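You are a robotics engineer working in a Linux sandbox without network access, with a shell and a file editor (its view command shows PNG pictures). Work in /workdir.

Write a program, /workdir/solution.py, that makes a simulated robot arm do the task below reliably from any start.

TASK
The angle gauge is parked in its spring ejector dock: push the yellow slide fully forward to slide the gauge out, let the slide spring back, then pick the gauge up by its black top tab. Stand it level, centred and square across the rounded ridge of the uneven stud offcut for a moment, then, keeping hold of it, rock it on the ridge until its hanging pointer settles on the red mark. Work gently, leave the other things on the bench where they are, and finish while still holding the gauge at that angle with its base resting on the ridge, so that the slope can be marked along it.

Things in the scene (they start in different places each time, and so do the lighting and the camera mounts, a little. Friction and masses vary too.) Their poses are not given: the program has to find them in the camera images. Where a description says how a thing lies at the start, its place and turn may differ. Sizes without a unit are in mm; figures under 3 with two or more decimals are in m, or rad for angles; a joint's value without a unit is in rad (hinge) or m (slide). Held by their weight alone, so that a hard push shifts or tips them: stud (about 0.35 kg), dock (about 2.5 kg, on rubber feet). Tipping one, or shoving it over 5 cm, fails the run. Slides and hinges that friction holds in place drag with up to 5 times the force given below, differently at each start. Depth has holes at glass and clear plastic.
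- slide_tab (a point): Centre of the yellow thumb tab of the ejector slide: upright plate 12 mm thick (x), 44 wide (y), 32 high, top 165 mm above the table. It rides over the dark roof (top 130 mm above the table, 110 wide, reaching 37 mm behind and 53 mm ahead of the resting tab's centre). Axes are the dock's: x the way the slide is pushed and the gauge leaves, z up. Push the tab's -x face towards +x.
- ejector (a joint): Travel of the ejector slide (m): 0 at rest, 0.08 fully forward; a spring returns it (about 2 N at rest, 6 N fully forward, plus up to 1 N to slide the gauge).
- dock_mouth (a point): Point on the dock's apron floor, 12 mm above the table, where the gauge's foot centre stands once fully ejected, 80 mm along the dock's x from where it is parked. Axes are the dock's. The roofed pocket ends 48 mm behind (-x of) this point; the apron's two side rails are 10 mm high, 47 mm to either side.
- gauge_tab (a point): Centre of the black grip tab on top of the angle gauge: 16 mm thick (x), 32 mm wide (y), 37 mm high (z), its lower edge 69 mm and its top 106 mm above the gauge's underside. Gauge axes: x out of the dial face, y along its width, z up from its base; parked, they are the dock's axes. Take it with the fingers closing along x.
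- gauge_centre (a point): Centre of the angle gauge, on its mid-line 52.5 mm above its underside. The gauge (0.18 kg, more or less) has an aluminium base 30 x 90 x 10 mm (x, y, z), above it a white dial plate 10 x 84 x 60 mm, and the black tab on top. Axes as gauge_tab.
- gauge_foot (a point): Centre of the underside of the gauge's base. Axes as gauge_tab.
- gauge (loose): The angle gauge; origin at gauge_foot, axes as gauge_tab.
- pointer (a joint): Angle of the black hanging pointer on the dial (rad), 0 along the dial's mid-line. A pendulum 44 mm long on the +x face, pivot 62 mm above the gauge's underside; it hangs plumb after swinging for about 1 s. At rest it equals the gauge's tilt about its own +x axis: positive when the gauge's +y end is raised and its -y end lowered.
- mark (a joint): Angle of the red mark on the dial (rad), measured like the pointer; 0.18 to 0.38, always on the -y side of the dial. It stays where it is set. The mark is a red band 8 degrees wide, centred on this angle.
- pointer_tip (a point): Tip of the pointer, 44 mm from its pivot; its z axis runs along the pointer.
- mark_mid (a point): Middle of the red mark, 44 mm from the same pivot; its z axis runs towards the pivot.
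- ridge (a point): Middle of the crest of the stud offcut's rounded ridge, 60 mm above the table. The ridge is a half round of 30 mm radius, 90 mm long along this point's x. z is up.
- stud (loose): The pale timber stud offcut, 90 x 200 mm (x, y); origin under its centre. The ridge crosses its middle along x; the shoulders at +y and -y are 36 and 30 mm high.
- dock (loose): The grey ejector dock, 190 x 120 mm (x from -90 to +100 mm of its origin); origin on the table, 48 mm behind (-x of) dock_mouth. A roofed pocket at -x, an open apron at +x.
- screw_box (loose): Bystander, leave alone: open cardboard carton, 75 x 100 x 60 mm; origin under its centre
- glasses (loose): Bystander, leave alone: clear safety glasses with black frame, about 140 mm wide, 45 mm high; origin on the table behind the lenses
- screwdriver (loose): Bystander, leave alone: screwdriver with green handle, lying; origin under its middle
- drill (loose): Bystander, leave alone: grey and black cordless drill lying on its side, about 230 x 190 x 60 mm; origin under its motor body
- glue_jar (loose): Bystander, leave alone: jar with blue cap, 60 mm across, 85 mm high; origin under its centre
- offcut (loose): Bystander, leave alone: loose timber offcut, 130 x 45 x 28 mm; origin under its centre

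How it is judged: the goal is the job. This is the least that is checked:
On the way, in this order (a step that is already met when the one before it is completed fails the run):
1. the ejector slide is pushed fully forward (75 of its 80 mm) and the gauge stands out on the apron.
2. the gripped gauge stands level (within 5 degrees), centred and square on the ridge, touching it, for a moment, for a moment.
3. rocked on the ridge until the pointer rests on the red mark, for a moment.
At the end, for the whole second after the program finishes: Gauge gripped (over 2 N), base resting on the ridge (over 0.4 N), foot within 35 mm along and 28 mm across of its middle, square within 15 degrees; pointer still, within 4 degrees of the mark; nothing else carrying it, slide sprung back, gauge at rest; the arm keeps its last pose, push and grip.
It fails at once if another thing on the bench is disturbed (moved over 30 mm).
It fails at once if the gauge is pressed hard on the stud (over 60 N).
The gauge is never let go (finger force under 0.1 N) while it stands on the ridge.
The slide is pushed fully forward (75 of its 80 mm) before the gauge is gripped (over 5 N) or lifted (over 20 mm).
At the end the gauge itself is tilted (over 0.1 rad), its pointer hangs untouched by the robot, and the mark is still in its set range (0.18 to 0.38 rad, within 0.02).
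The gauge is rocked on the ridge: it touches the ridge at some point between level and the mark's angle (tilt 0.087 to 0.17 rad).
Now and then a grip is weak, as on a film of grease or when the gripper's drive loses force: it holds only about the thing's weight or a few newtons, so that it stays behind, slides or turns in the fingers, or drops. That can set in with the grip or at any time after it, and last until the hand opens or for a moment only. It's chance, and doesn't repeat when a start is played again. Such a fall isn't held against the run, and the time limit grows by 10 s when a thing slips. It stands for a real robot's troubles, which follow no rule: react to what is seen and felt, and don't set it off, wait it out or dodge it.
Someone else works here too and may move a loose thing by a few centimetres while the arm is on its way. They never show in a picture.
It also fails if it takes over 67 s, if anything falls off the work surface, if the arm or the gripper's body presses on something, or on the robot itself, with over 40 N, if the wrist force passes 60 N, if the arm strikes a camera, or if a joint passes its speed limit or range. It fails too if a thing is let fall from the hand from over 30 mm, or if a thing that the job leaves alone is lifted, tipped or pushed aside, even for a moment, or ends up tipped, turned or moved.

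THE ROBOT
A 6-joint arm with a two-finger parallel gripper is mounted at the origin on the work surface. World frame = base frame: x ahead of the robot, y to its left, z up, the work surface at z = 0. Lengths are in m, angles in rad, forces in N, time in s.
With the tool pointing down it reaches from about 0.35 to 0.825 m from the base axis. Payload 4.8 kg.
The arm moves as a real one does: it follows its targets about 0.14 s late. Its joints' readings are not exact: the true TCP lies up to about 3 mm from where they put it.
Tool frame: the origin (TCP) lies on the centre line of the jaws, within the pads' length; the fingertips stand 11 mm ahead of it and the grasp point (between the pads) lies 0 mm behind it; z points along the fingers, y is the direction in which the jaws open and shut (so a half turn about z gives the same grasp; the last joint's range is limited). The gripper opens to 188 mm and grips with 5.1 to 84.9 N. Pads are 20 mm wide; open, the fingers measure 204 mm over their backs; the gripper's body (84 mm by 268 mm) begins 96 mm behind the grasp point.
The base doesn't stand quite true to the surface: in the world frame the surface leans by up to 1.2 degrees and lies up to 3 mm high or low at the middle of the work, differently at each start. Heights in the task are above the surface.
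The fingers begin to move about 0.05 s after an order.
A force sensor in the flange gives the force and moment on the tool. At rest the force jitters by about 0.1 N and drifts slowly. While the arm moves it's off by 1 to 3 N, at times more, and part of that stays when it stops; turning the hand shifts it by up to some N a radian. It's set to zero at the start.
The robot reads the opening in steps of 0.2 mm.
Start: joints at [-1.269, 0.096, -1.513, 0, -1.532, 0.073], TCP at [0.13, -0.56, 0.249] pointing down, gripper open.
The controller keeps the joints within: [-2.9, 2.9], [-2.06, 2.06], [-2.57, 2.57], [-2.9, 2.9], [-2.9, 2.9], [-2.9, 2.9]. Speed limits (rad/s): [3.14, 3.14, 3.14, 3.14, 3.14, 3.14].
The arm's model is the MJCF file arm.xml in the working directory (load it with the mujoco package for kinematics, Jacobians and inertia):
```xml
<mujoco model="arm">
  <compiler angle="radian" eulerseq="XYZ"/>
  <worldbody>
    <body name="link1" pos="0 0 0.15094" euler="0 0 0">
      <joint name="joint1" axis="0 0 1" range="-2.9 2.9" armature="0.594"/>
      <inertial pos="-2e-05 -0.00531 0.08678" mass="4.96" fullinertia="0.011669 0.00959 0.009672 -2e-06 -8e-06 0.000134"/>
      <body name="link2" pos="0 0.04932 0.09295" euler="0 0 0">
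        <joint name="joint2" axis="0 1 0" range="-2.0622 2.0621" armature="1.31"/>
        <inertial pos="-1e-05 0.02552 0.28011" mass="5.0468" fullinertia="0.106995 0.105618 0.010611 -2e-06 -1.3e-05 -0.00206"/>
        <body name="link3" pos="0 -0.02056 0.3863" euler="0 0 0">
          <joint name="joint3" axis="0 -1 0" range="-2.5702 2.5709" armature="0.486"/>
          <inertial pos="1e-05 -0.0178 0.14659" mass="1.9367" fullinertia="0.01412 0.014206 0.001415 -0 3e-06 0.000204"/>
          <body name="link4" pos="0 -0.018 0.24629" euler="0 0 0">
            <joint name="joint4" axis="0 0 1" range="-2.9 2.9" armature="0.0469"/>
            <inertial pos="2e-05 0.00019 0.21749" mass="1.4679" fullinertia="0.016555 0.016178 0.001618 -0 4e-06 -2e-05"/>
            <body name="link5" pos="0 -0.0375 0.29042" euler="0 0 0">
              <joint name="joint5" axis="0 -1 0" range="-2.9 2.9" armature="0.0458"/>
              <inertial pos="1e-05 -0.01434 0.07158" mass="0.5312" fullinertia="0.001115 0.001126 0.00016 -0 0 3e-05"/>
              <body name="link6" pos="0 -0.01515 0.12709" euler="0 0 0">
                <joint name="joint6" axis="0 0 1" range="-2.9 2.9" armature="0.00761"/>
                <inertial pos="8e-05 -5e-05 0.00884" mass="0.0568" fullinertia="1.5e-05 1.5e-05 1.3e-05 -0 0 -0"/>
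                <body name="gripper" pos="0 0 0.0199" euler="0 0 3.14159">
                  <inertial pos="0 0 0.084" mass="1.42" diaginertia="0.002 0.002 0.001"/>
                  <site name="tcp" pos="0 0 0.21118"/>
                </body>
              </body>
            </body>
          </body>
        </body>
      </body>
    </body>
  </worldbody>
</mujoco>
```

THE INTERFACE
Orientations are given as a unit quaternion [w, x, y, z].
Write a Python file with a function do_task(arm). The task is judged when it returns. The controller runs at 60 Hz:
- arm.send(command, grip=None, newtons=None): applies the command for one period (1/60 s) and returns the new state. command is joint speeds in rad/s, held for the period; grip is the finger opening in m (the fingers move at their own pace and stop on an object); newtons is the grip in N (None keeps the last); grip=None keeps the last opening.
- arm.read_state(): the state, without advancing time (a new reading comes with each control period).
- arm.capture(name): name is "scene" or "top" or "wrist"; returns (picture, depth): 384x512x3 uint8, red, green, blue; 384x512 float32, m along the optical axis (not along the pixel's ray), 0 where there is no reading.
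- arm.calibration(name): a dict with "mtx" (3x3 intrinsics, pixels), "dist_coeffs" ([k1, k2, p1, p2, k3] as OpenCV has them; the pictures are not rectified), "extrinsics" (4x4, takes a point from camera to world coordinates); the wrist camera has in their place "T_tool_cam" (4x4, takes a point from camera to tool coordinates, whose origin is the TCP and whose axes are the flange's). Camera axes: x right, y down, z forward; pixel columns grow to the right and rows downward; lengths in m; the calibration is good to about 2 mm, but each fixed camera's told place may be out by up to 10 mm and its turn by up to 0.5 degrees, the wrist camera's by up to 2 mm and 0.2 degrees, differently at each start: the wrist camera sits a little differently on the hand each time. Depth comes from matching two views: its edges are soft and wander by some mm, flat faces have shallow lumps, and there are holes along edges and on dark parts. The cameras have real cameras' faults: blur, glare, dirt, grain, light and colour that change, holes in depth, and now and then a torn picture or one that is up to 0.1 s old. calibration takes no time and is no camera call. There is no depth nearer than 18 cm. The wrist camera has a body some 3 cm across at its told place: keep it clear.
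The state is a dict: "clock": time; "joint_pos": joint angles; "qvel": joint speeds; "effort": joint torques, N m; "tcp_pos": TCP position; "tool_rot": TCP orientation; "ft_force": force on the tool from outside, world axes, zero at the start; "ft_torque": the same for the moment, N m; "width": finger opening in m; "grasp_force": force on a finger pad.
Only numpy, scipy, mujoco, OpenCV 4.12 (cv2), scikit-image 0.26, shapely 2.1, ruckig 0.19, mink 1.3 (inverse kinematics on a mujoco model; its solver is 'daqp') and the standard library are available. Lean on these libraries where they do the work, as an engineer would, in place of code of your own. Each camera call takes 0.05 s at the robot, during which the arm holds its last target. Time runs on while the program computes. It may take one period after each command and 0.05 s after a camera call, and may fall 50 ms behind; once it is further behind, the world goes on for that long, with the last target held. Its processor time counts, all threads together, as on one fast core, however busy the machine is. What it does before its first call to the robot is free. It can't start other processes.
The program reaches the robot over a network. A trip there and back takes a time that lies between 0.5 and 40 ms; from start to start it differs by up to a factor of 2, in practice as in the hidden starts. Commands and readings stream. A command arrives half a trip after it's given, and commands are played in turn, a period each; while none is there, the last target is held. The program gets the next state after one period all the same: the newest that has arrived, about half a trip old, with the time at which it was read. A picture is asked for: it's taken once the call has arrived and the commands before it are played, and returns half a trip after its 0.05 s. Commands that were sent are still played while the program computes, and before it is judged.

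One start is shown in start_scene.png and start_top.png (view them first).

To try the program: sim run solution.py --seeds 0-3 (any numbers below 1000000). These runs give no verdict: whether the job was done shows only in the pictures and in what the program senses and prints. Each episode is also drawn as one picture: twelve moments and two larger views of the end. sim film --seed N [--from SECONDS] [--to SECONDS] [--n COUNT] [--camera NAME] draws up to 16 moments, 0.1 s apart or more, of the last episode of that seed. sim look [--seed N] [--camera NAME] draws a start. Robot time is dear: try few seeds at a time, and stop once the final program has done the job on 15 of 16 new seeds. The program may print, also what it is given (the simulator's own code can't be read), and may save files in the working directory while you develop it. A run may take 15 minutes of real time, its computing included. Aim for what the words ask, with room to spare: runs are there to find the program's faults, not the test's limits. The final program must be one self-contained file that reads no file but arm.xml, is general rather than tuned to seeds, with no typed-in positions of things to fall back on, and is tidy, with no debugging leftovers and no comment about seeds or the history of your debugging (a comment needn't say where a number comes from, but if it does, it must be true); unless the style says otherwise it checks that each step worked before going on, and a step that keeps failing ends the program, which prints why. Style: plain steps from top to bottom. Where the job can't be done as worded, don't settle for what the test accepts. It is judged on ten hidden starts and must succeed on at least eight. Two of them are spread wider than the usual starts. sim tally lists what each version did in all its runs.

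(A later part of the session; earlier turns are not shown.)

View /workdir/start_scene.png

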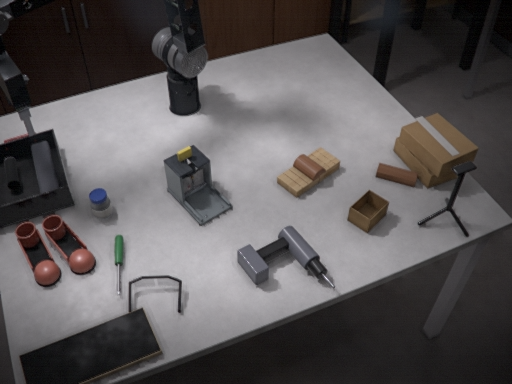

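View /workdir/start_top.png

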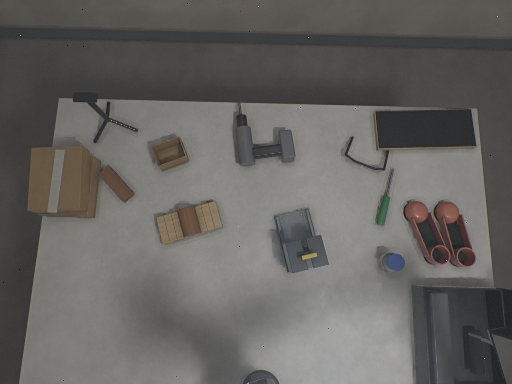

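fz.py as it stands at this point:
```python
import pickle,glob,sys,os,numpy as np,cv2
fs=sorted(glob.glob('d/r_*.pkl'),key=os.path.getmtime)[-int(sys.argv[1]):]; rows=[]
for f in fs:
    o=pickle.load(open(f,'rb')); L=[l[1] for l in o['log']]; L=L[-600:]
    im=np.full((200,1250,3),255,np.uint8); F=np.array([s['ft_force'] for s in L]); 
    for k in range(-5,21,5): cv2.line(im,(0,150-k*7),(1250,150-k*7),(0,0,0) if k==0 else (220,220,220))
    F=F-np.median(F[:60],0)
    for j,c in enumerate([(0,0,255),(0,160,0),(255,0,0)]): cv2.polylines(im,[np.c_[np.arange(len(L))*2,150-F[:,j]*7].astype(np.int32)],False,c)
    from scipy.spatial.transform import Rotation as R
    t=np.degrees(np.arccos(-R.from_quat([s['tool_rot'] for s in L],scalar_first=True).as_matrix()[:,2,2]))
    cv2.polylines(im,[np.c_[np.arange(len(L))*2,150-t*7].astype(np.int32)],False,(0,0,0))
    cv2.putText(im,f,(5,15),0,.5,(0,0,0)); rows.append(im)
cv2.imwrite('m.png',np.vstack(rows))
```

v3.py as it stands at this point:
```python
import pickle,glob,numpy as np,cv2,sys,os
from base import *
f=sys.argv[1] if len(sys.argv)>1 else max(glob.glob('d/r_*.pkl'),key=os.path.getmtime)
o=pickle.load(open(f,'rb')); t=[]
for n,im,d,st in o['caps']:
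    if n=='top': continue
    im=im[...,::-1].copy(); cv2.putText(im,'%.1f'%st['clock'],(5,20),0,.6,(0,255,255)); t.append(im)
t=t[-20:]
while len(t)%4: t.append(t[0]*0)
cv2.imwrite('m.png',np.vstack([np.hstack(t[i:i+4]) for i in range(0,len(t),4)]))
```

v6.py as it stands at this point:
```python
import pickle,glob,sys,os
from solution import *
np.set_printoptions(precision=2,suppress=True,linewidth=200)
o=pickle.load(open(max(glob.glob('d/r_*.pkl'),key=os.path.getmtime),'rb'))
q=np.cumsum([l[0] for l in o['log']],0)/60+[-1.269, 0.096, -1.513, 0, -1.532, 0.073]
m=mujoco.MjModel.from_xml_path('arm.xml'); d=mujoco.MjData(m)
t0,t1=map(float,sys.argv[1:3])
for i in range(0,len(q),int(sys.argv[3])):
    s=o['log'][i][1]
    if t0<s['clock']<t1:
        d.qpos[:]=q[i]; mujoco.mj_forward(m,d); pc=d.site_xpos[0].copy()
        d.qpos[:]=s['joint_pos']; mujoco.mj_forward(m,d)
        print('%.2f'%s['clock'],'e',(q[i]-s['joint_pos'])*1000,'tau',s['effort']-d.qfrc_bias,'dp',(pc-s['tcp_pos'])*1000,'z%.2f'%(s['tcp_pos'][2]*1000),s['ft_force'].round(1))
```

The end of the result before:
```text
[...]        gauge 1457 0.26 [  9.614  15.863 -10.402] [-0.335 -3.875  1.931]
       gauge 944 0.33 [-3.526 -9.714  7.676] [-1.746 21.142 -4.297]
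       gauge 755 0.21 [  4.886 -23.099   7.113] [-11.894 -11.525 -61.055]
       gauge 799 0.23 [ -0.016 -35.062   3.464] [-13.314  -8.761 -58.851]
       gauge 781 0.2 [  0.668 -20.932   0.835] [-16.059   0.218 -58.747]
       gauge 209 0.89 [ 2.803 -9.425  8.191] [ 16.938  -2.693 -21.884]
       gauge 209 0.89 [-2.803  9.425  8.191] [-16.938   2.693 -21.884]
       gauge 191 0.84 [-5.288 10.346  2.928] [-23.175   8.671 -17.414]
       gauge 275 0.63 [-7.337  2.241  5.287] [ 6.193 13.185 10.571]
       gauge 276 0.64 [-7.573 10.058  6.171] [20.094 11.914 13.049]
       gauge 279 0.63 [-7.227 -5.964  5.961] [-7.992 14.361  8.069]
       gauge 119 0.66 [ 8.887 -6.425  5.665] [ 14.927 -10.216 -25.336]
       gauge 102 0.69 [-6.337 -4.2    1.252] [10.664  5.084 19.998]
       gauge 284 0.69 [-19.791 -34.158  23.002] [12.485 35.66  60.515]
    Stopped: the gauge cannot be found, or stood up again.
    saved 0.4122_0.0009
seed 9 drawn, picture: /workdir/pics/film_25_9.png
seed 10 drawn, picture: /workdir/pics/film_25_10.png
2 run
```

```bash
cd /workdir; cp d/r_0.4122_0.0009.pkl d/lie10.pkl; cp d/r_0.3878_0.0330.pkl d/up9.pkl; python fz.py 2; mv m.png f.png; python v3.py d/lie10.pkl; python -c "
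import pickle,numpy as np
from scipy.spatial.transform import Rotation as R
np.set_printoptions(suppress=True)
o=pickle.load(open('d/up9.pkl','rb'))
for c,s in o['log'][::8]:
  if 35<s['clock']: print('%.2f'%s['clock'],(s['tcp_pos']*1000).round(1),'%.1f'%np.degrees(np.arccos(-R.from_quat(s['tool_rot'],scalar_first=True).as_matrix()[2,2])),s['ft_force'].round(1),s['ft_torque'].round(2),s['width'],round(s['grasp_force'],1))
"
```

View /workdir/m.png

```text
35.07 [468.9 179.2 150.5] 0.9 [-7.6  1.1  2.5] [-0.06  0.19 -0.11] 0.015714 39.8
35.20 [468.9 179.2 150.5] 0.9 [-7.4  1.   2.7] [-0.07  0.19 -0.14] 0.015714 39.8
35.33 [468.9 179.2 150.5] 0.9 [-7.8  1.   4.5] [-0.07  0.29 -0.12] 0.015714 39.8
35.47 [468.9 179.2 150.5] 0.9 [-7.9  1.   4.8] [-0.07  0.29 -0.13] 0.015714 39.8
35.60 [468.9 179.2 150.5] 0.9 [-8.   1.   4.7] [-0.07  0.29 -0.13] 0.015714 39.8
35.73 [468.9 179.2 150.5] 0.9 [-8.   0.9  4.8] [-0.08  0.31 -0.12] 0.015714 39.8
36.02 [468.9 179.2 150.5] 0.9 [-7.8  0.8  4.5] [-0.07  0.27 -0.13] 0.015714 39.8
36.15 [468.9 179.2 150.5] 0.9 [-7.4  1.4  4.4] [-0.    0.17 -0.13] 0.015714 39.8
36.28 [468.9 179.  150.5] 0.9 [-6.9  0.6  6.2] [-0.22  0.02 -0.14] 0.015714 39.8
36.42 [469.1 178.2 150.4] 1.1 [-6.9  1.  10.2] [-0.14 -0.03 -0.13] 0.015714 39.8
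36.55 [469.5 177.1 150.3] 1.6 [-6.7  1.6 10.3] [-0.05 -0.13 -0.13] 0.015714 39.8
36.68 [470.  175.6 150.2] 2.5 [-6.8  1.4 10.9] [-0.01 -0.09 -0.15] 0.015714 39.8
36.82 [470.5 173.9 150.1] 3.6 [-6.6  1.1 11.8] [ 0.07 -0.08 -0.14] 0.015714 39.8
36.95 [471.1 172.1 150. ] 4.7 [-6.5  1.6 10.6] [ 0.12 -0.07 -0.15] 0.015714 39.8
37.08 [471.6 170.3 149.8] 5.8 [-6.7  1.7 10. ] [ 0.13 -0.06 -0.13] 0.015714 39.8
37.22 [472.  168.6 149.7] 7.0 [-6.7  1.3  7.8] [ 0.1  -0.08 -0.12] 0.015714 39.8
37.35 [472.4 166.8 149.5] 8.1 [-6.5  1.6  6.1] [ 0.04 -0.07 -0.13] 0.015714 39.8
37.48 [472.9 165.1 149.2] 9.3 [-6.2  1.5  6.2] [ 0.06 -0.01 -0.12] 0.015714 39.8
37.62 [473.4 163.4 149. ] 10.4 [-6.3  1.2  5.9] [ 0.1  -0.02 -0.12] 0.015714 39.8
37.75 [473.9 161.6 148.7] 11.6 [-6.5  1.9  6. ] [ 0.11 -0.01 -0.14] 0.015714 39.8
37.88 [474.4 159.9 148.4] 12.7 [-6.5  1.6  6.1] [ 0.12  0.01 -0.14] 0.015714 39.8
38.02 [474.9 158.2 148. ] 13.9 [-6.4  1.2  6.2] [ 0.14  0.   -0.14] 0.015714 39.8
38.15 [475.5 156.5 147.7] 15.0 [-6.8  1.9  6.1] [ 0.15  0.   -0.14] 0.015714 39.8
38.28 [476.  154.7 147.3] 16.1 [-6.4  1.4  6.4] [ 0.09  0.   -0.13] 0.015714 39.8
38.42 [476.9 151.9 146.5] 17.2 [-6.8  1.4  4.8] [-0.    0.01 -0.13] 0.015714 39.8
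38.55 [478.8 147.  144.9] 17.8 [-6.2 -1.4  1.4] [-0.57 -0.04 -0.06] 0.015714 39.8
38.68 [478.3 147.6 144.5] 18.7 [-5.8  0.7 -0.8] [-0.59 -0.28 -0.15] 0.015714 39.8
38.82 [477.9 148.8 144.2] 19.3 [-6.2  0.1  0.4] [-0.58 -0.22 -0.14] 0.015714 39.8
38.95 [477.6 149.5 144.1] 19.5 [-5.9  0.4 -0.5] [-0.62 -0.26 -0.14] 0.015714 39.8
39.08 [477.5 150.  144. ] 19.6 [-6.   0.2  0.3] [-0.61 -0.19 -0.12] 0.015714 39.8
39.22 [477.5 150.1 144. ] 19.7 [-6.   0.   0.1] [-0.62 -0.17 -0.11] 0.015714 39.8
39.35 [477.4 150.2 144. ] 19.7 [-5.8  0.2  0.2] [-0.64 -0.18 -0.11] 0.015714 39.8
39.48 [477.4 150.2 144. ] 19.7 [-5.9  0.1  0. ] [-0.64 -0.18 -0.11] 0.015714 39.8
39.62 [477.4 150.3 144. ] 19.7 [-6.  -0.1 -0.1] [-0.63 -0.18 -0.11] 0.015714 39.8
39.75 [477.4 150.3 144. ] 19.7 [-6.  -0.   0.1] [-0.63 -0.18 -0.11] 0.015714 39.8
39.88 [477.4 150.3 144. ] 19.7 [-6.  -0.1  0.1] [-0.63 -0.17 -0.11] 0.015714 39.8
40.02 [477.4 150.3 144. ] 19.7 [-6.1  0.1 -0. ] [-0.65 -0.19 -0.09] 0.015714 39.8
40.15 [477.4 150.3 144. ] 19.7 [-6.   0.1  0.1] [-0.63 -0.18 -0.1 ] 0.015714 39.8
40.28 [477.4 150.3 144. ] 19.7 [-6.  -0.2  0. ] [-0.64 -0.17 -0.1 ] 0.015714 39.8
40.53 [477.4 150.3 144. ] 19.7 [-5.8  0.1  0.1] [-0.63 -0.18 -0.11] 0.015714 39.8
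40.67 [477.4 150.3 144. ] 19.7 [-6.1  0.1  0. ] [-0.62 -0.16 -0.1 ] 0.015714 39.8
40.80 [477.4 150.3 144. ] 19.7 [-6.1  0.  -0. ] [-0.62 -0.19 -0.1 ] 0.015714 39.8
40.93 [477.4 150.3 144. ] 19.7 [-5.8 -0.1 -0. ] [-0.63 -0.18 -0.12] 0.015714 39.8
41.07 [477.4 150.3 144. ] 19.7 [-5.9  0.  -0. ] [-0.63 -0.19 -0.09] 0.015714 39.8
41.20 [477.4 150.3 144. ] 19.7 [-5.9  0.1 -0.2] [-0.62 -0.18 -0.1 ] 0.015714 39.8
41.33 [477.4 150.3 144. ] 19.7 [-5.9  0.  -0.1] [-0.64 -0.2  -0.1 ] 0.015714 39.8
41.47 [477.4 150.3 144. ] 19.7 [-6.2 -0.2  0.1] [-0.62 -0.19 -0.1 ] 0.015714 39.8
```

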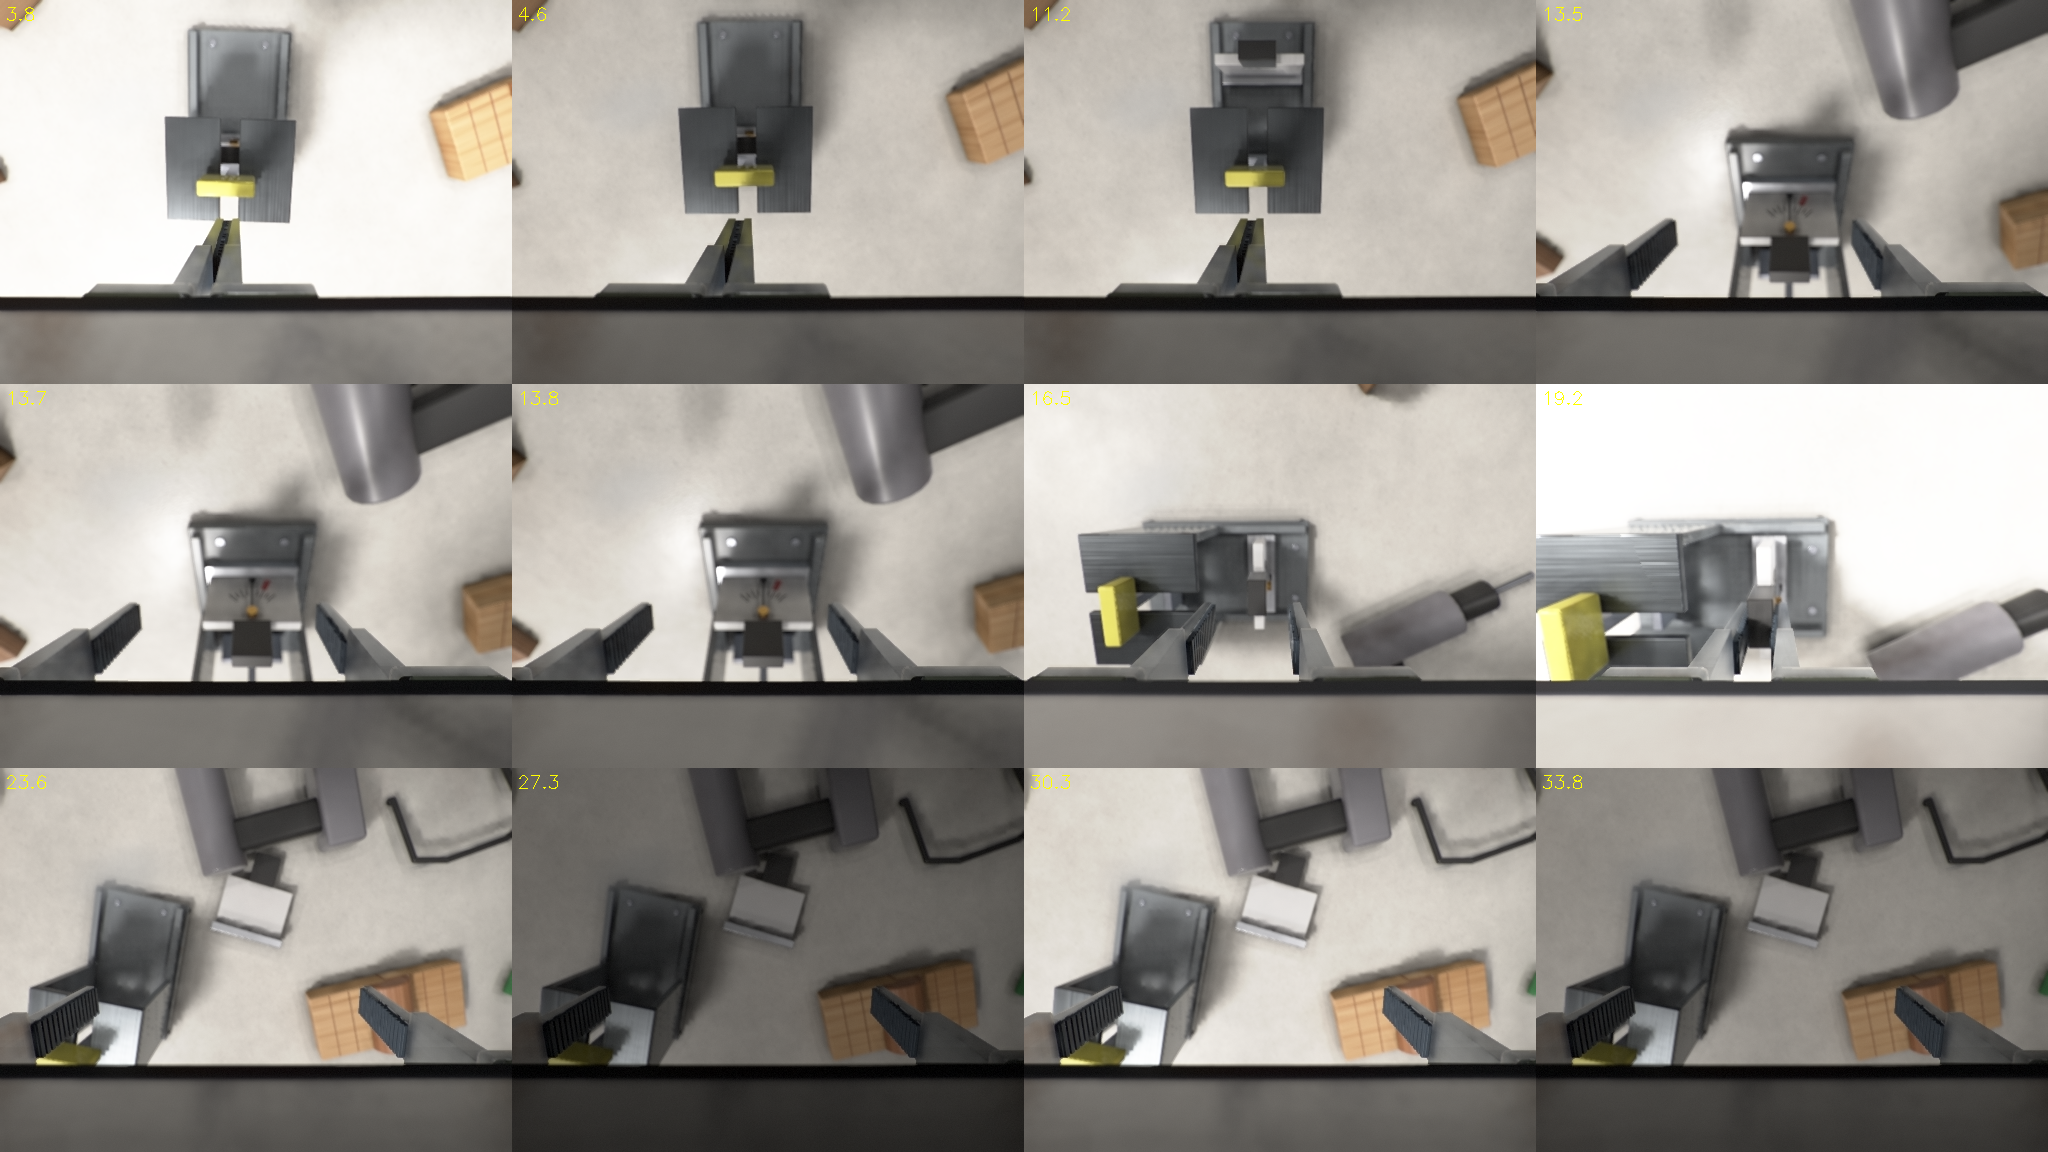

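```bash
cd /workdir; sed -i 's/^o=pickle.*/o=pickle.load(open(sys.argv[4],"rb"))/; s/,s\[.ft_force.\].round(1))/,s["ft_force"].round(1),"v",s["qvel"]*100,"cmd",o["log"][i][0]*100)/' v6.py; python v6.py 38.1 38.85 1 d/up9.pkl | sed 's/  */ /g'; echo;  python v6.py 36.2 38.1 12 d/up9.pkl | sed 's/  */ /g'
```

```text
38.12 e [-17.6 5.46 5.22 19.01 -7.6 -21.09] tau [-4.05 14.4 1.52 0.64 -0.66 -0.14] dp [ 0.8 -1.78 0.86] z147.76 [-6.5 1.3 6.1] v [-13.17 3.65 1.79 14.65 -3.49 -15.98] cmd [-13.16 3.86 2.08 14.46 -3.94 -15.79]
38.13 e [-17.56 5.54 5.2 18.97 -7.58 -21.06] tau [-4.04 14.4 1.51 0.61 -0.64 -0.15] dp [ 0.8 -1.78 0.82] z147.71 [-6.5 1.1 6. ] v [-13.27 3.63 1.73 14.7 -3.38 -16.01] cmd [-12.97 4.08 1.63 14.49 -3.31 -15.78]
38.15 e [-17.53 5.59 5.21 18.94 -7.63 -21.01] tau [-4.03 14.39 1.52 0.6 -0.66 -0.15] dp [ 0.79 -1.77 0.82] z147.67 [-6.8 1.9 6.1] v [-13.2 3.7 1.91 14.72 -3.56 -15.94] cmd [-13.07 4.03 1.91 14.44 -3.74 -15.75]
38.17 e [-17.47 5.67 5.17 18.89 -7.59 -20.98] tau [-4.05 14.4 1.51 0.6 -0.66 -0.16] dp [ 0.79 -1.76 0.77] z147.62 [-6.7 1.9 6. ] v [-13.23 3.72 1.74 14.69 -3.42 -15.98] cmd [-12.91 4.21 1.56 14.46 -3.25 -15.74]
38.18 e [-17.44 5.73 5.18 18.86 -7.62 -20.94] tau [-4.04 14.42 1.5 0.59 -0.64 -0.12] dp [ 0.79 -1.76 0.77] z147.57 [-6.5 1.9 6.2] v [-13.25 3.79 1.86 14.69 -3.5 -15.97] cmd [-13.02 4.13 1.89 14.41 -3.74 -15.71]
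38.20 e [-17.43 5.76 5.25 18.8 -7.75 -20.89] tau [-4.05 14.43 1.51 0.58 -0.66 -0.15] dp [ 0.79 -1.77 0.8 ] z147.52 [-6.8 1.5 6.3] v [-13.25 3.92 1.86 14.61 -3.52 -15.91] cmd [-13.15 4.05 2.26 14.36 -4.28 -15.68]
38.22 e [-17.41 5.8 5.33 18.75 -7.87 -20.85] tau [-4.05 14.45 1.49 0.57 -0.63 -0.13] dp [ 0.79 -1.78 0.84] z147.47 [-6.4 1.7 6.4] v [-13.21 3.93 1.84 14.65 -3.56 -15.92] cmd [-13.14 4.07 2.31 14.32 -4.37 -15.65]
38.23 e [-17.37 5.84 5.36 18.69 -7.94 -20.8 ] tau [-4.04 14.45 1.47 0.56 -0.64 -0.14] dp [ 0.79 -1.78 0.85] z147.43 [-6.4 1.6 6.2] v [-13.3 3.96 1.87 14.58 -3.7 -15.88] cmd [-12.98 4.2 2.07 14.27 -4.04 -15.58]
38.25 e [-17.29 5.91 5.33 18.61 -7.92 -20.72] tau [-4.04 14.45 1.47 0.54 -0.64 -0.14] dp [ 0.79 -1.76 0.82] z147.38 [-6.3 1.5 6.4] v [-13.35 3.94 1.92 14.6 -3.69 -15.9 ] cmd [-12.74 4.33 1.72 14.18 -3.55 -15.45]
38.27 e [-17.23 5.91 5.42 18.51 -8.06 -20.63] tau [-4.04 14.43 1.49 0.53 -0.64 -0.14] dp [ 0.79 -1.77 0.87] z147.32 [-6.7 1.6 6.3] v [-13.16 4.04 1.87 14.06 -3.6 -15.16] cmd [-12.86 4.07 2.41 13.93 -4.53 -15.24]
38.28 e [-17.11 5.96 5.4 18.58 -8.07 -20.52] tau [-4.03 14.41 1.6 0.65 -0.63 -0.15] dp [ 0.76 -1.69 0.86] z147.25 [-6.4 1.4 6.4] v [-13.28 4.1 1.77 13.43 -3.27 -15.71] cmd [-12.36 4.31 1.67 13.77 -3.48 -15. ]
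38.30 e [-16.92 5.95 5.46 18.49 -8.2 -20.36] tau [-4.03 14.38 1.65 0.64 -0.63 -0.14] dp [ 0.74 -1.62 0.91] z147.19 [-6.3 1.5 5.9] v [-13.67 4.17 1.78 14.21 -3.61 -15.72] cmd [-12.32 4.08 2.17 13.44 -4.18 -14.68]
38.32 e [-16.55 5.98 5.36 18.31 -8.05 -20.15] tau [-4.02 14.31 1.69 0.61 -0.62 -0.15] dp [ 0.71 -1.51 0.84] z147.11 [-6.4 1.2 5.9] v [-13.92 4.25 1.77 14.16 -3.49 -15.56] cmd [-11.62 4.38 1.16 13.2 -2.74 -14.34]
38.33 e [-16.15 5.95 5.38 18.09 -8.09 -19.89] tau [-4.04 14.24 1.81 0.62 -0.6 -0.14] dp [ 0.67 -1.4 0.88] z147.04 [-6.5 1.3 5.7] v [-14.17 4.31 1.66 13.92 -3.33 -15.46] cmd [-11.58 4.03 1.86 12.74 -3.71 -13.9 ]
38.35 e [-15.63 5.92 5.35 17.83 -8.06 -19.57] tau [-4.03 14.15 1.88 0.62 -0.61 -0.14] dp [ 0.61 -1.23 0.88] z146.95 [-6.1 1.2 5.9] v [-14.34 4.29 1.69 13.87 -3.32 -15.28] cmd [-11.06 4.07 1.45 12.37 -3.11 -13.47]
38.37 e [-15.07 5.8 5.46 17.5 -8.22 -19.21] tau [-4.03 14.06 1.99 0.62 -0.61 -0.15] dp [ 0.56 -1.07 0.99] z146.85 [-6.4 1.4 5.5] v [-14.53 4.28 1.46 13.71 -3.18 -15.04] cmd [-11.04 3.67 2.23 11.87 -4.2 -13. ]
38.38 e [-14.3 5.77 5.36 17.17 -8.08 -18.81] tau [-4.01 13.97 2.1 0.63 -0.61 -0.13] dp [ 0.48 -0.83 0.95] z146.74 [-6.2 1.4 5.7] v [-14.76 4.31 1.41 13.52 -2.94 -14.85] cmd [-10.09 4.07 0.81 11.61 -2.16 -12.59]
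38.40 e [-13.55 5.62 5.49 16.78 -8.27 -18.38] tau [-4.01 13.85 2.23 0.63 -0.59 -0.14] dp [ 0.4 -0.6 1.08] z146.62 [-6.5 1.4 4.9] v [-14.95 4.35 1.22 13.24 -2.79 -14.58] cmd [-10.31 3.47 2.15 11.05 -4.03 -12.11]
38.42 e [-12.57 5.57 5.32 16.41 -8.04 -17.94] tau [-4.02 13.73 2.41 0.65 -0.6 -0.15] dp [ 0.29 -0.26 1.01] z146.49 [-6.8 1.4 4.8] v [-15.14 4.31 1.15 12.92 -2.43 -14.21] cmd [ -9.14 4.04 0.22 10.85 -1.26 -11.72]
38.43 e [-11.57 5.43 5.35 15.99 -8.12 -17.41] tau [-3.99 13.63 2.74 0.67 -0.6 -0.14] dp [0.17 0.07 1.09] z146.35 [-6.6 1.3 4.2] v [-15.28 4.42 1.12 12.62 -2.43 -14.36] cmd [ -9.29 3.5 1.37 10.32 -2.88 -11.24]
38.45 e [-10.45 5.3 5.27 15.58 -8.03 -16.85] tau [-4. 13.43 3.01 0.66 -0.61 -0.13] dp [0.03 0.46 1.1 ] z146.20 [-6.7 1.5 3.6] v [-15.42 4.57 1.16 12.41 -2.23 -14.07] cmd [ -8.6 3.65 0.58 9.99 -1.73 -10.82]
38.47 e [ -9.24 5.13 5.12 15.14 -7.9 -16.27] tau [-4. 13.11 3.32 0.71 -0.6 -0.16] dp [-0.13 0.89 1.09] z146.03 [-6.8 1.2 3.1] v [-15.52 4.58 1.14 12.13 -1.94 -13.62] cmd [ -8.15 3.6 0.35 9.61 -1.36 -10.39]
38.48 e [ -7.97 4.91 5.05 14.68 -7.91 -15.68] tau [-3.96 12.79 3.64 0.71 -0.59 -0.15] dp [-0.3 1.33 1.15] z145.86 [-6.7 1.2 2.8] v [-15.56 4.63 1.03 11.72 -1.57 -13.26] cmd [-7.95 3.36 0.66 9.17 -1.78 -9.94]
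38.50 e [ -6.91 4.65 5.01 14.6 -8.05 -15.22] tau [-2.14 12.45 3.94 0.77 -0.59 -0.16] dp [-0.49 1.81 1.27] z145.66 [-6.9 1. 2.9] v [-11.5 4.8 1.37 3.91 -0.9 -10.81] cmd [-7.74 3.12 0.95 8.73 -2.16 -9.5 ]
38.52 e [ -6.73 4.33 4.98 16.28 -8.51 -15.11] tau [-2.78 12.02 3.87 0.77 -0.58 -0.16] dp [-0.73 2.47 1.53] z145.39 [-7.1 0.2 2.9] v [-6.66 4.39 1.67 -5.87 0.9 -9.65] cmd [-7.64 2.79 1.49 8.27 -2.9 -9.05]
38.53 e [ -6.87 4.1 5.01 18.54 -9.29 -14.54] tau [-4.48 12.31 4.05 0.77 -0.58 -0.15] dp [-1.04 3.17 1.81] z145.11 [-6.7 0.9 2. ] v [ -6.97 3.87 1.18 -4.43 2.39 -13.14] cmd [-7.33 2.63 1.54 7.86 -2.94 -8.61]
38.55 e [ -6.51 4. 4.73 19.81 -9.68 -13.8 ] tau [-4.13 12.61 4.47 1.55 -0.6 -0.13] dp [-1.4 3.75 1.81] z144.88 [-6.2 -1.4 1.4] v [-10.24 3.92 1.25 7.95 1.79 -13.06] cmd [-6.06 3.22 -0.55 7.69 0.06 -8.23]
38.57 e [ -5.81 3.68 4.61 19.08 -9.65 -13.16] tau [-2.61 12.11 4.24 1.22 -0.75 -0.15] dp [-1.48 3.83 1.88] z144.82 [-6.1 0.1 1.6] v [ -9.81 4.56 2.49 10.82 -5.75 -10.55] cmd [-6.57 2.41 1.33 7.08 -2.58 -7.75]
38.58 e [ -5.4 3.42 4.32 18.64 -9.19 -12.54] tau [-2.35 11.63 4.09 1.46 -0.81 -0.14] dp [-1.46 3.87 1.83] z144.76 [-5.9 -1.1 2.3] v [ -7.15 3.54 2.18 9.16 -3.09 -10.71] cmd [-5.81 2.6 0.4 6.78 -1.22 -7.34]
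38.60 e [ -5.41 3.14 4.42 18.07 -9.37 -11.92] tau [-3.04 12.11 3.99 1.59 -0.91 -0.13] dp [-1.42 3.68 2. ] z144.78 [-5.7 -0.5 1.4] v [ -6.21 3.22 1.99 9.66 -3.72 -10.35] cmd [-6.61 1.57 2.9 6.1 -4.73 -6.84]
38.62 e [ -5.14 3.04 4.03 17.32 -8.71 -11.28] tau [-3.46 12.32 4.3 1.59 -0.97 -0.14] dp [-1.36 3.54 1.8 ] z144.76 [-5.6 -0.3 0.5] v [-6.49 3.48 1.31 11.97 -3.59 -9.66] cmd [-4.62 2.71 -0.77 6.11 0.51 -6.51]
38.63 e [ -4.64 2.95 3.42 16.23 -7.59 -10.72] tau [-3.37 11.78 4.72 1.4 -1.01 -0.14] dp [-1.27 3.4 1.45] z144.70 [-5.7 0.2 -0.1] v [-6.31 3.76 1.09 12.54 -3.93 -9.2 ] cmd [-3.53 3.14 -2.43 5.91 2.91 -6.13]
38.65 e [ -4.16 2.83 2.84 15.08 -6.42 -10.16] tau [-3.32 11.18 5.04 1.3 -0.99 -0.15] dp [-1.15 3.22 1.13] z144.63 [-6.1 0.4 -0.3] v [-5.73 3.49 1.08 12.14 -4.35 -8.91] cmd [-3.22 2.96 -2.36 5.51 2.86 -5.7 ]
38.67 e [-3.81 2.71 2.41 14. -5.44 -9.57] tau [-3.45 11.08 5.18 1.24 -0.96 -0.16] dp [-1. 3.02 0.89] z144.58 [-6. 0.7 -0.6] v [-5.12 3.03 0.98 10.98 -3.97 -8.61] cmd [-3.25 2.53 -1.57 5.02 1.77 -5.25]
38.68 e [-3.49 2.63 2. 13.03 -4.51 -8.99] tau [-3.62 11.31 5.23 1.25 -0.93 -0.16] dp [-0.86 2.84 0.65] z144.53 [-5.8 0.7 -0.8] v [-4.61 2.87 0.92 9.99 -3.59 -8.2 ] cmd [-2.91 2.38 -1.59 4.63 1.83 -4.82]
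38.70 e [-3.22 2.47 1.73 12.11 -3.86 -8.4 ] tau [-3.61 11.44 5.18 1.26 -0.88 -0.15] dp [-0.74 2.65 0.52] z144.48 [-6.1 0.5 -0.5] v [-4.48 2.78 0.9 9.3 -2.91 -7.65] cmd [-2.96 1.93 -0.77 4.14 0.71 -4.37]
38.72 e [-3.06 2.22 1.72 11.21 -3.65 -7.83] tau [-3.5 11.47 4.99 1.24 -0.87 -0.14] dp [-0.64 2.42 0.58] z144.42 [-6.1 0.1 0.1] v [-4.14 2.68 0.74 8.49 -2.42 -7.23] cmd [-3.31 1.25 0.71 3.57 -1.36 -3.91]
38.73 e [-2.97 1.93 1.84 10.36 -3.69 -7.23] tau [-3.41 11.61 4.79 1.28 -0.84 -0.15] dp [-0.55 2.18 0.73] z144.38 [-6.2 -0.1 0.4] v [-3.67 2.42 0.86 7.73 -1.95 -6.69] cmd [-3.36 0.8 1.51 3.08 -2.48 -3.46]
38.75 e [-2.84 1.68 1.86 9.59 -3.65 -6.65] tau [-3.43 11.79 4.63 1.3 -0.83 -0.15] dp [-0.49 1.98 0.82] z144.33 [-6. -0.3 0.6] v [-3.4 2.22 0.87 7.07 -1.71 -6.26] cmd [-2.76 0.86 0.91 2.75 -1.58 -3.05]
38.77 e [-2.67 1.47 1.8 8.83 -3.53 -6.07] tau [-3.45 11.84 4.58 1.31 -0.83 -0.15] dp [-0.44 1.8 0.84] z144.30 [-6.1 -0.4 1. ] v [-3.09 2.15 0.76 6.88 -1.66 -5.85] cmd [-2.22 0.86 0.44 2.41 -0.87 -2.64]
38.78 e [-2.5 1.22 1.81 8.05 -3.48 -5.5 ] tau [-3.47 11.79 4.62 1.3 -0.86 -0.15] dp [-0.39 1.61 0.92] z144.27 [-6. -0.2 0.9] v [-2.97 1.98 0.65 6.47 -1.56 -5.42] cmd [-2.05 0.58 0.78 1.98 -1.31 -2.2 ]
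38.80 e [-2.22 1.06 1.61 7.3 -3.1 -4.93] tau [-3.5 11.68 4.7 1.29 -0.86 -0.15] dp [-0.36 1.49 0.84] z144.24 [-6.1 -0.1 0.7] v [-2.7 1.83 0.6 6. -1.45 -4.95] cmd [-1.09 0.91 -0.6 1.74 0.69 -1.82]
38.82 e [-1.87 0.92 1.35 6.57 -2.63 -4.38] tau [-3.5 11.59 4.83 1.27 -0.87 -0.15] dp [-0.33 1.4 0.72] z144.21 [-6.2 0.1 0.4] v [-2.49 1.64 0.62 5.42 -1.47 -4.46] cmd [-0.58 0.89 -1.01 1.41 1.31 -1.41]
38.83 e [-1.62 0.72 1.28 5.87 -2.44 -3.83] tau [-3.53 11.51 4.92 1.28 -0.9 -0.14] dp [-0.28 1.28 0.74] z144.19 [-5.9 0.4 0.2] v [-2.24 1.47 0.56 4.76 -1.38 -4.05] cmd [-0.84 0.34 0.15 0.93 -0.31 -1.01]

36.22 e [-7.05 -1.32 0.59 7.96 -0.21 -7. ] tau [-4.46 8.64 -2.94 1.4 -0.48 -0.15] dp [ 0.28 -0.69 0.57] z150.49 [-7.3 1.1 4.7] v [-2.39 -0.11 0.18 2.7 0.05 -2.4 ] cmd [-5.4 -0.32 -0.29 6.14 0.83 -6.69]
36.42 e [-12.91 -2.8 1.78 14.62 -1.69 -14.73] tau [-4.15 3.58 -0.94 1.63 -0.66 -0.17] dp [ 0.47 -1.24 1.68] z150.40 [-6.9 1. 10.2] v [-7.11 -0.22 0.46 8.01 -0.01 -8.7 ] cmd [ -9.88 -0.87 0.84 11.17 -0.51 -12.16]
36.62 e [-18.2 -3.91 1.43 20.53 -1.59 -21.37] tau [-4.15 -1.17 -1.55 1.57 -0.76 -0.15] dp [ 0.59 -1.8 1.96] z150.30 [-6.7 1.5 10.8] v [-11.57 -0. 0.84 13.22 -0.11 -14.29] cmd [-13.38 -0.58 1.15 15.07 -0.9 -16.41]
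36.82 e [-19.3 -3.98 1.28 21.69 -2.03 -22.97] tau [-4.06 -2.57 -1.85 1.41 -0.77 -0.13] dp [ 0.58 -1.93 2.1 ] z150.13 [-6.6 1.1 11.8] v [-13.58 0.02 0.89 15.46 -0.41 -16.45] cmd [-13.46 0.16 0.94 15.15 -0.85 -16.5 ]
37.02 e [-19.02 -2.79 1.6 21.27 -2.66 -23.04] tau [-4.05 0.45 -1.25 1.23 -0.79 -0.15] dp [ 0.6 -1.9 1.91] z149.91 [-6.3 1.8 10.8] v [-13.49 0.09 0.43 15.37 -0.36 -16.55] cmd [-13.39 1.05 0.41 15.18 -0.32 -16.51]
37.22 e [-18.67 -0.35 2.47 20.82 -3.54 -22.68] tau [-4.05 7.59 0.21 1.07 -0.78 -0.14] dp [ 0.66 -1.83 1.37] z149.66 [-6.7 1.3 7.8] v [-13.51 0.08 0.14 15.27 -0.46 -16.55] cmd [-13.34 1.67 0.49 15.15 -0.67 -16.47]
37.42 e [-18.53 2.87 3.98 20.57 -4.89 -22.5 ] tau [-4.1 14.39 1.44 1. -0.74 -0.15] dp [ 0.78 -1.78 0.77] z149.35 [-6.3 1.6 5.9] v [-13.46 1.5 1.04 15.03 -1.39 -16.37] cmd [-13.52 1.8 1.72 15.03 -2.66 -16.38]
37.62 e [-18.23 3.79 4.51 20.13 -5.86 -22.16] tau [-4.04 14.46 1.36 0.87 -0.7 -0.15] dp [ 0.79 -1.75 0.8 ] z148.96 [-6.3 1.2 5.9] v [-13.46 2.22 1.35 15.07 -2.21 -16.39] cmd [-13.42 2.46 1.69 14.92 -2.85 -16.26]
37.82 e [-17.99 4.46 4.83 19.7 -6.61 -21.75] tau [-4.04 14.45 1.41 0.77 -0.69 -0.15] dp [ 0.79 -1.76 0.84] z148.52 [-6.1 1.2 6. ] v [-13.4 2.76 1.56 14.91 -2.66 -16.21] cmd [-13.26 3.12 1.6 14.78 -2.95 -16.1 ]
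38.02 e [-17.72 5.12 5.1 19.23 -7.29 -21.31] tau [-4.05 14.38 1.5 0.67 -0.68 -0.14] dp [ 0.8 -1.78 0.86] z148.02 [-6.4 1.2 6.2] v [-13.28 3.31 1.63 14.76 -3.21 -16.14] cmd [-13.13 3.69 1.74 14.59 -3.35 -15.9 ]
```

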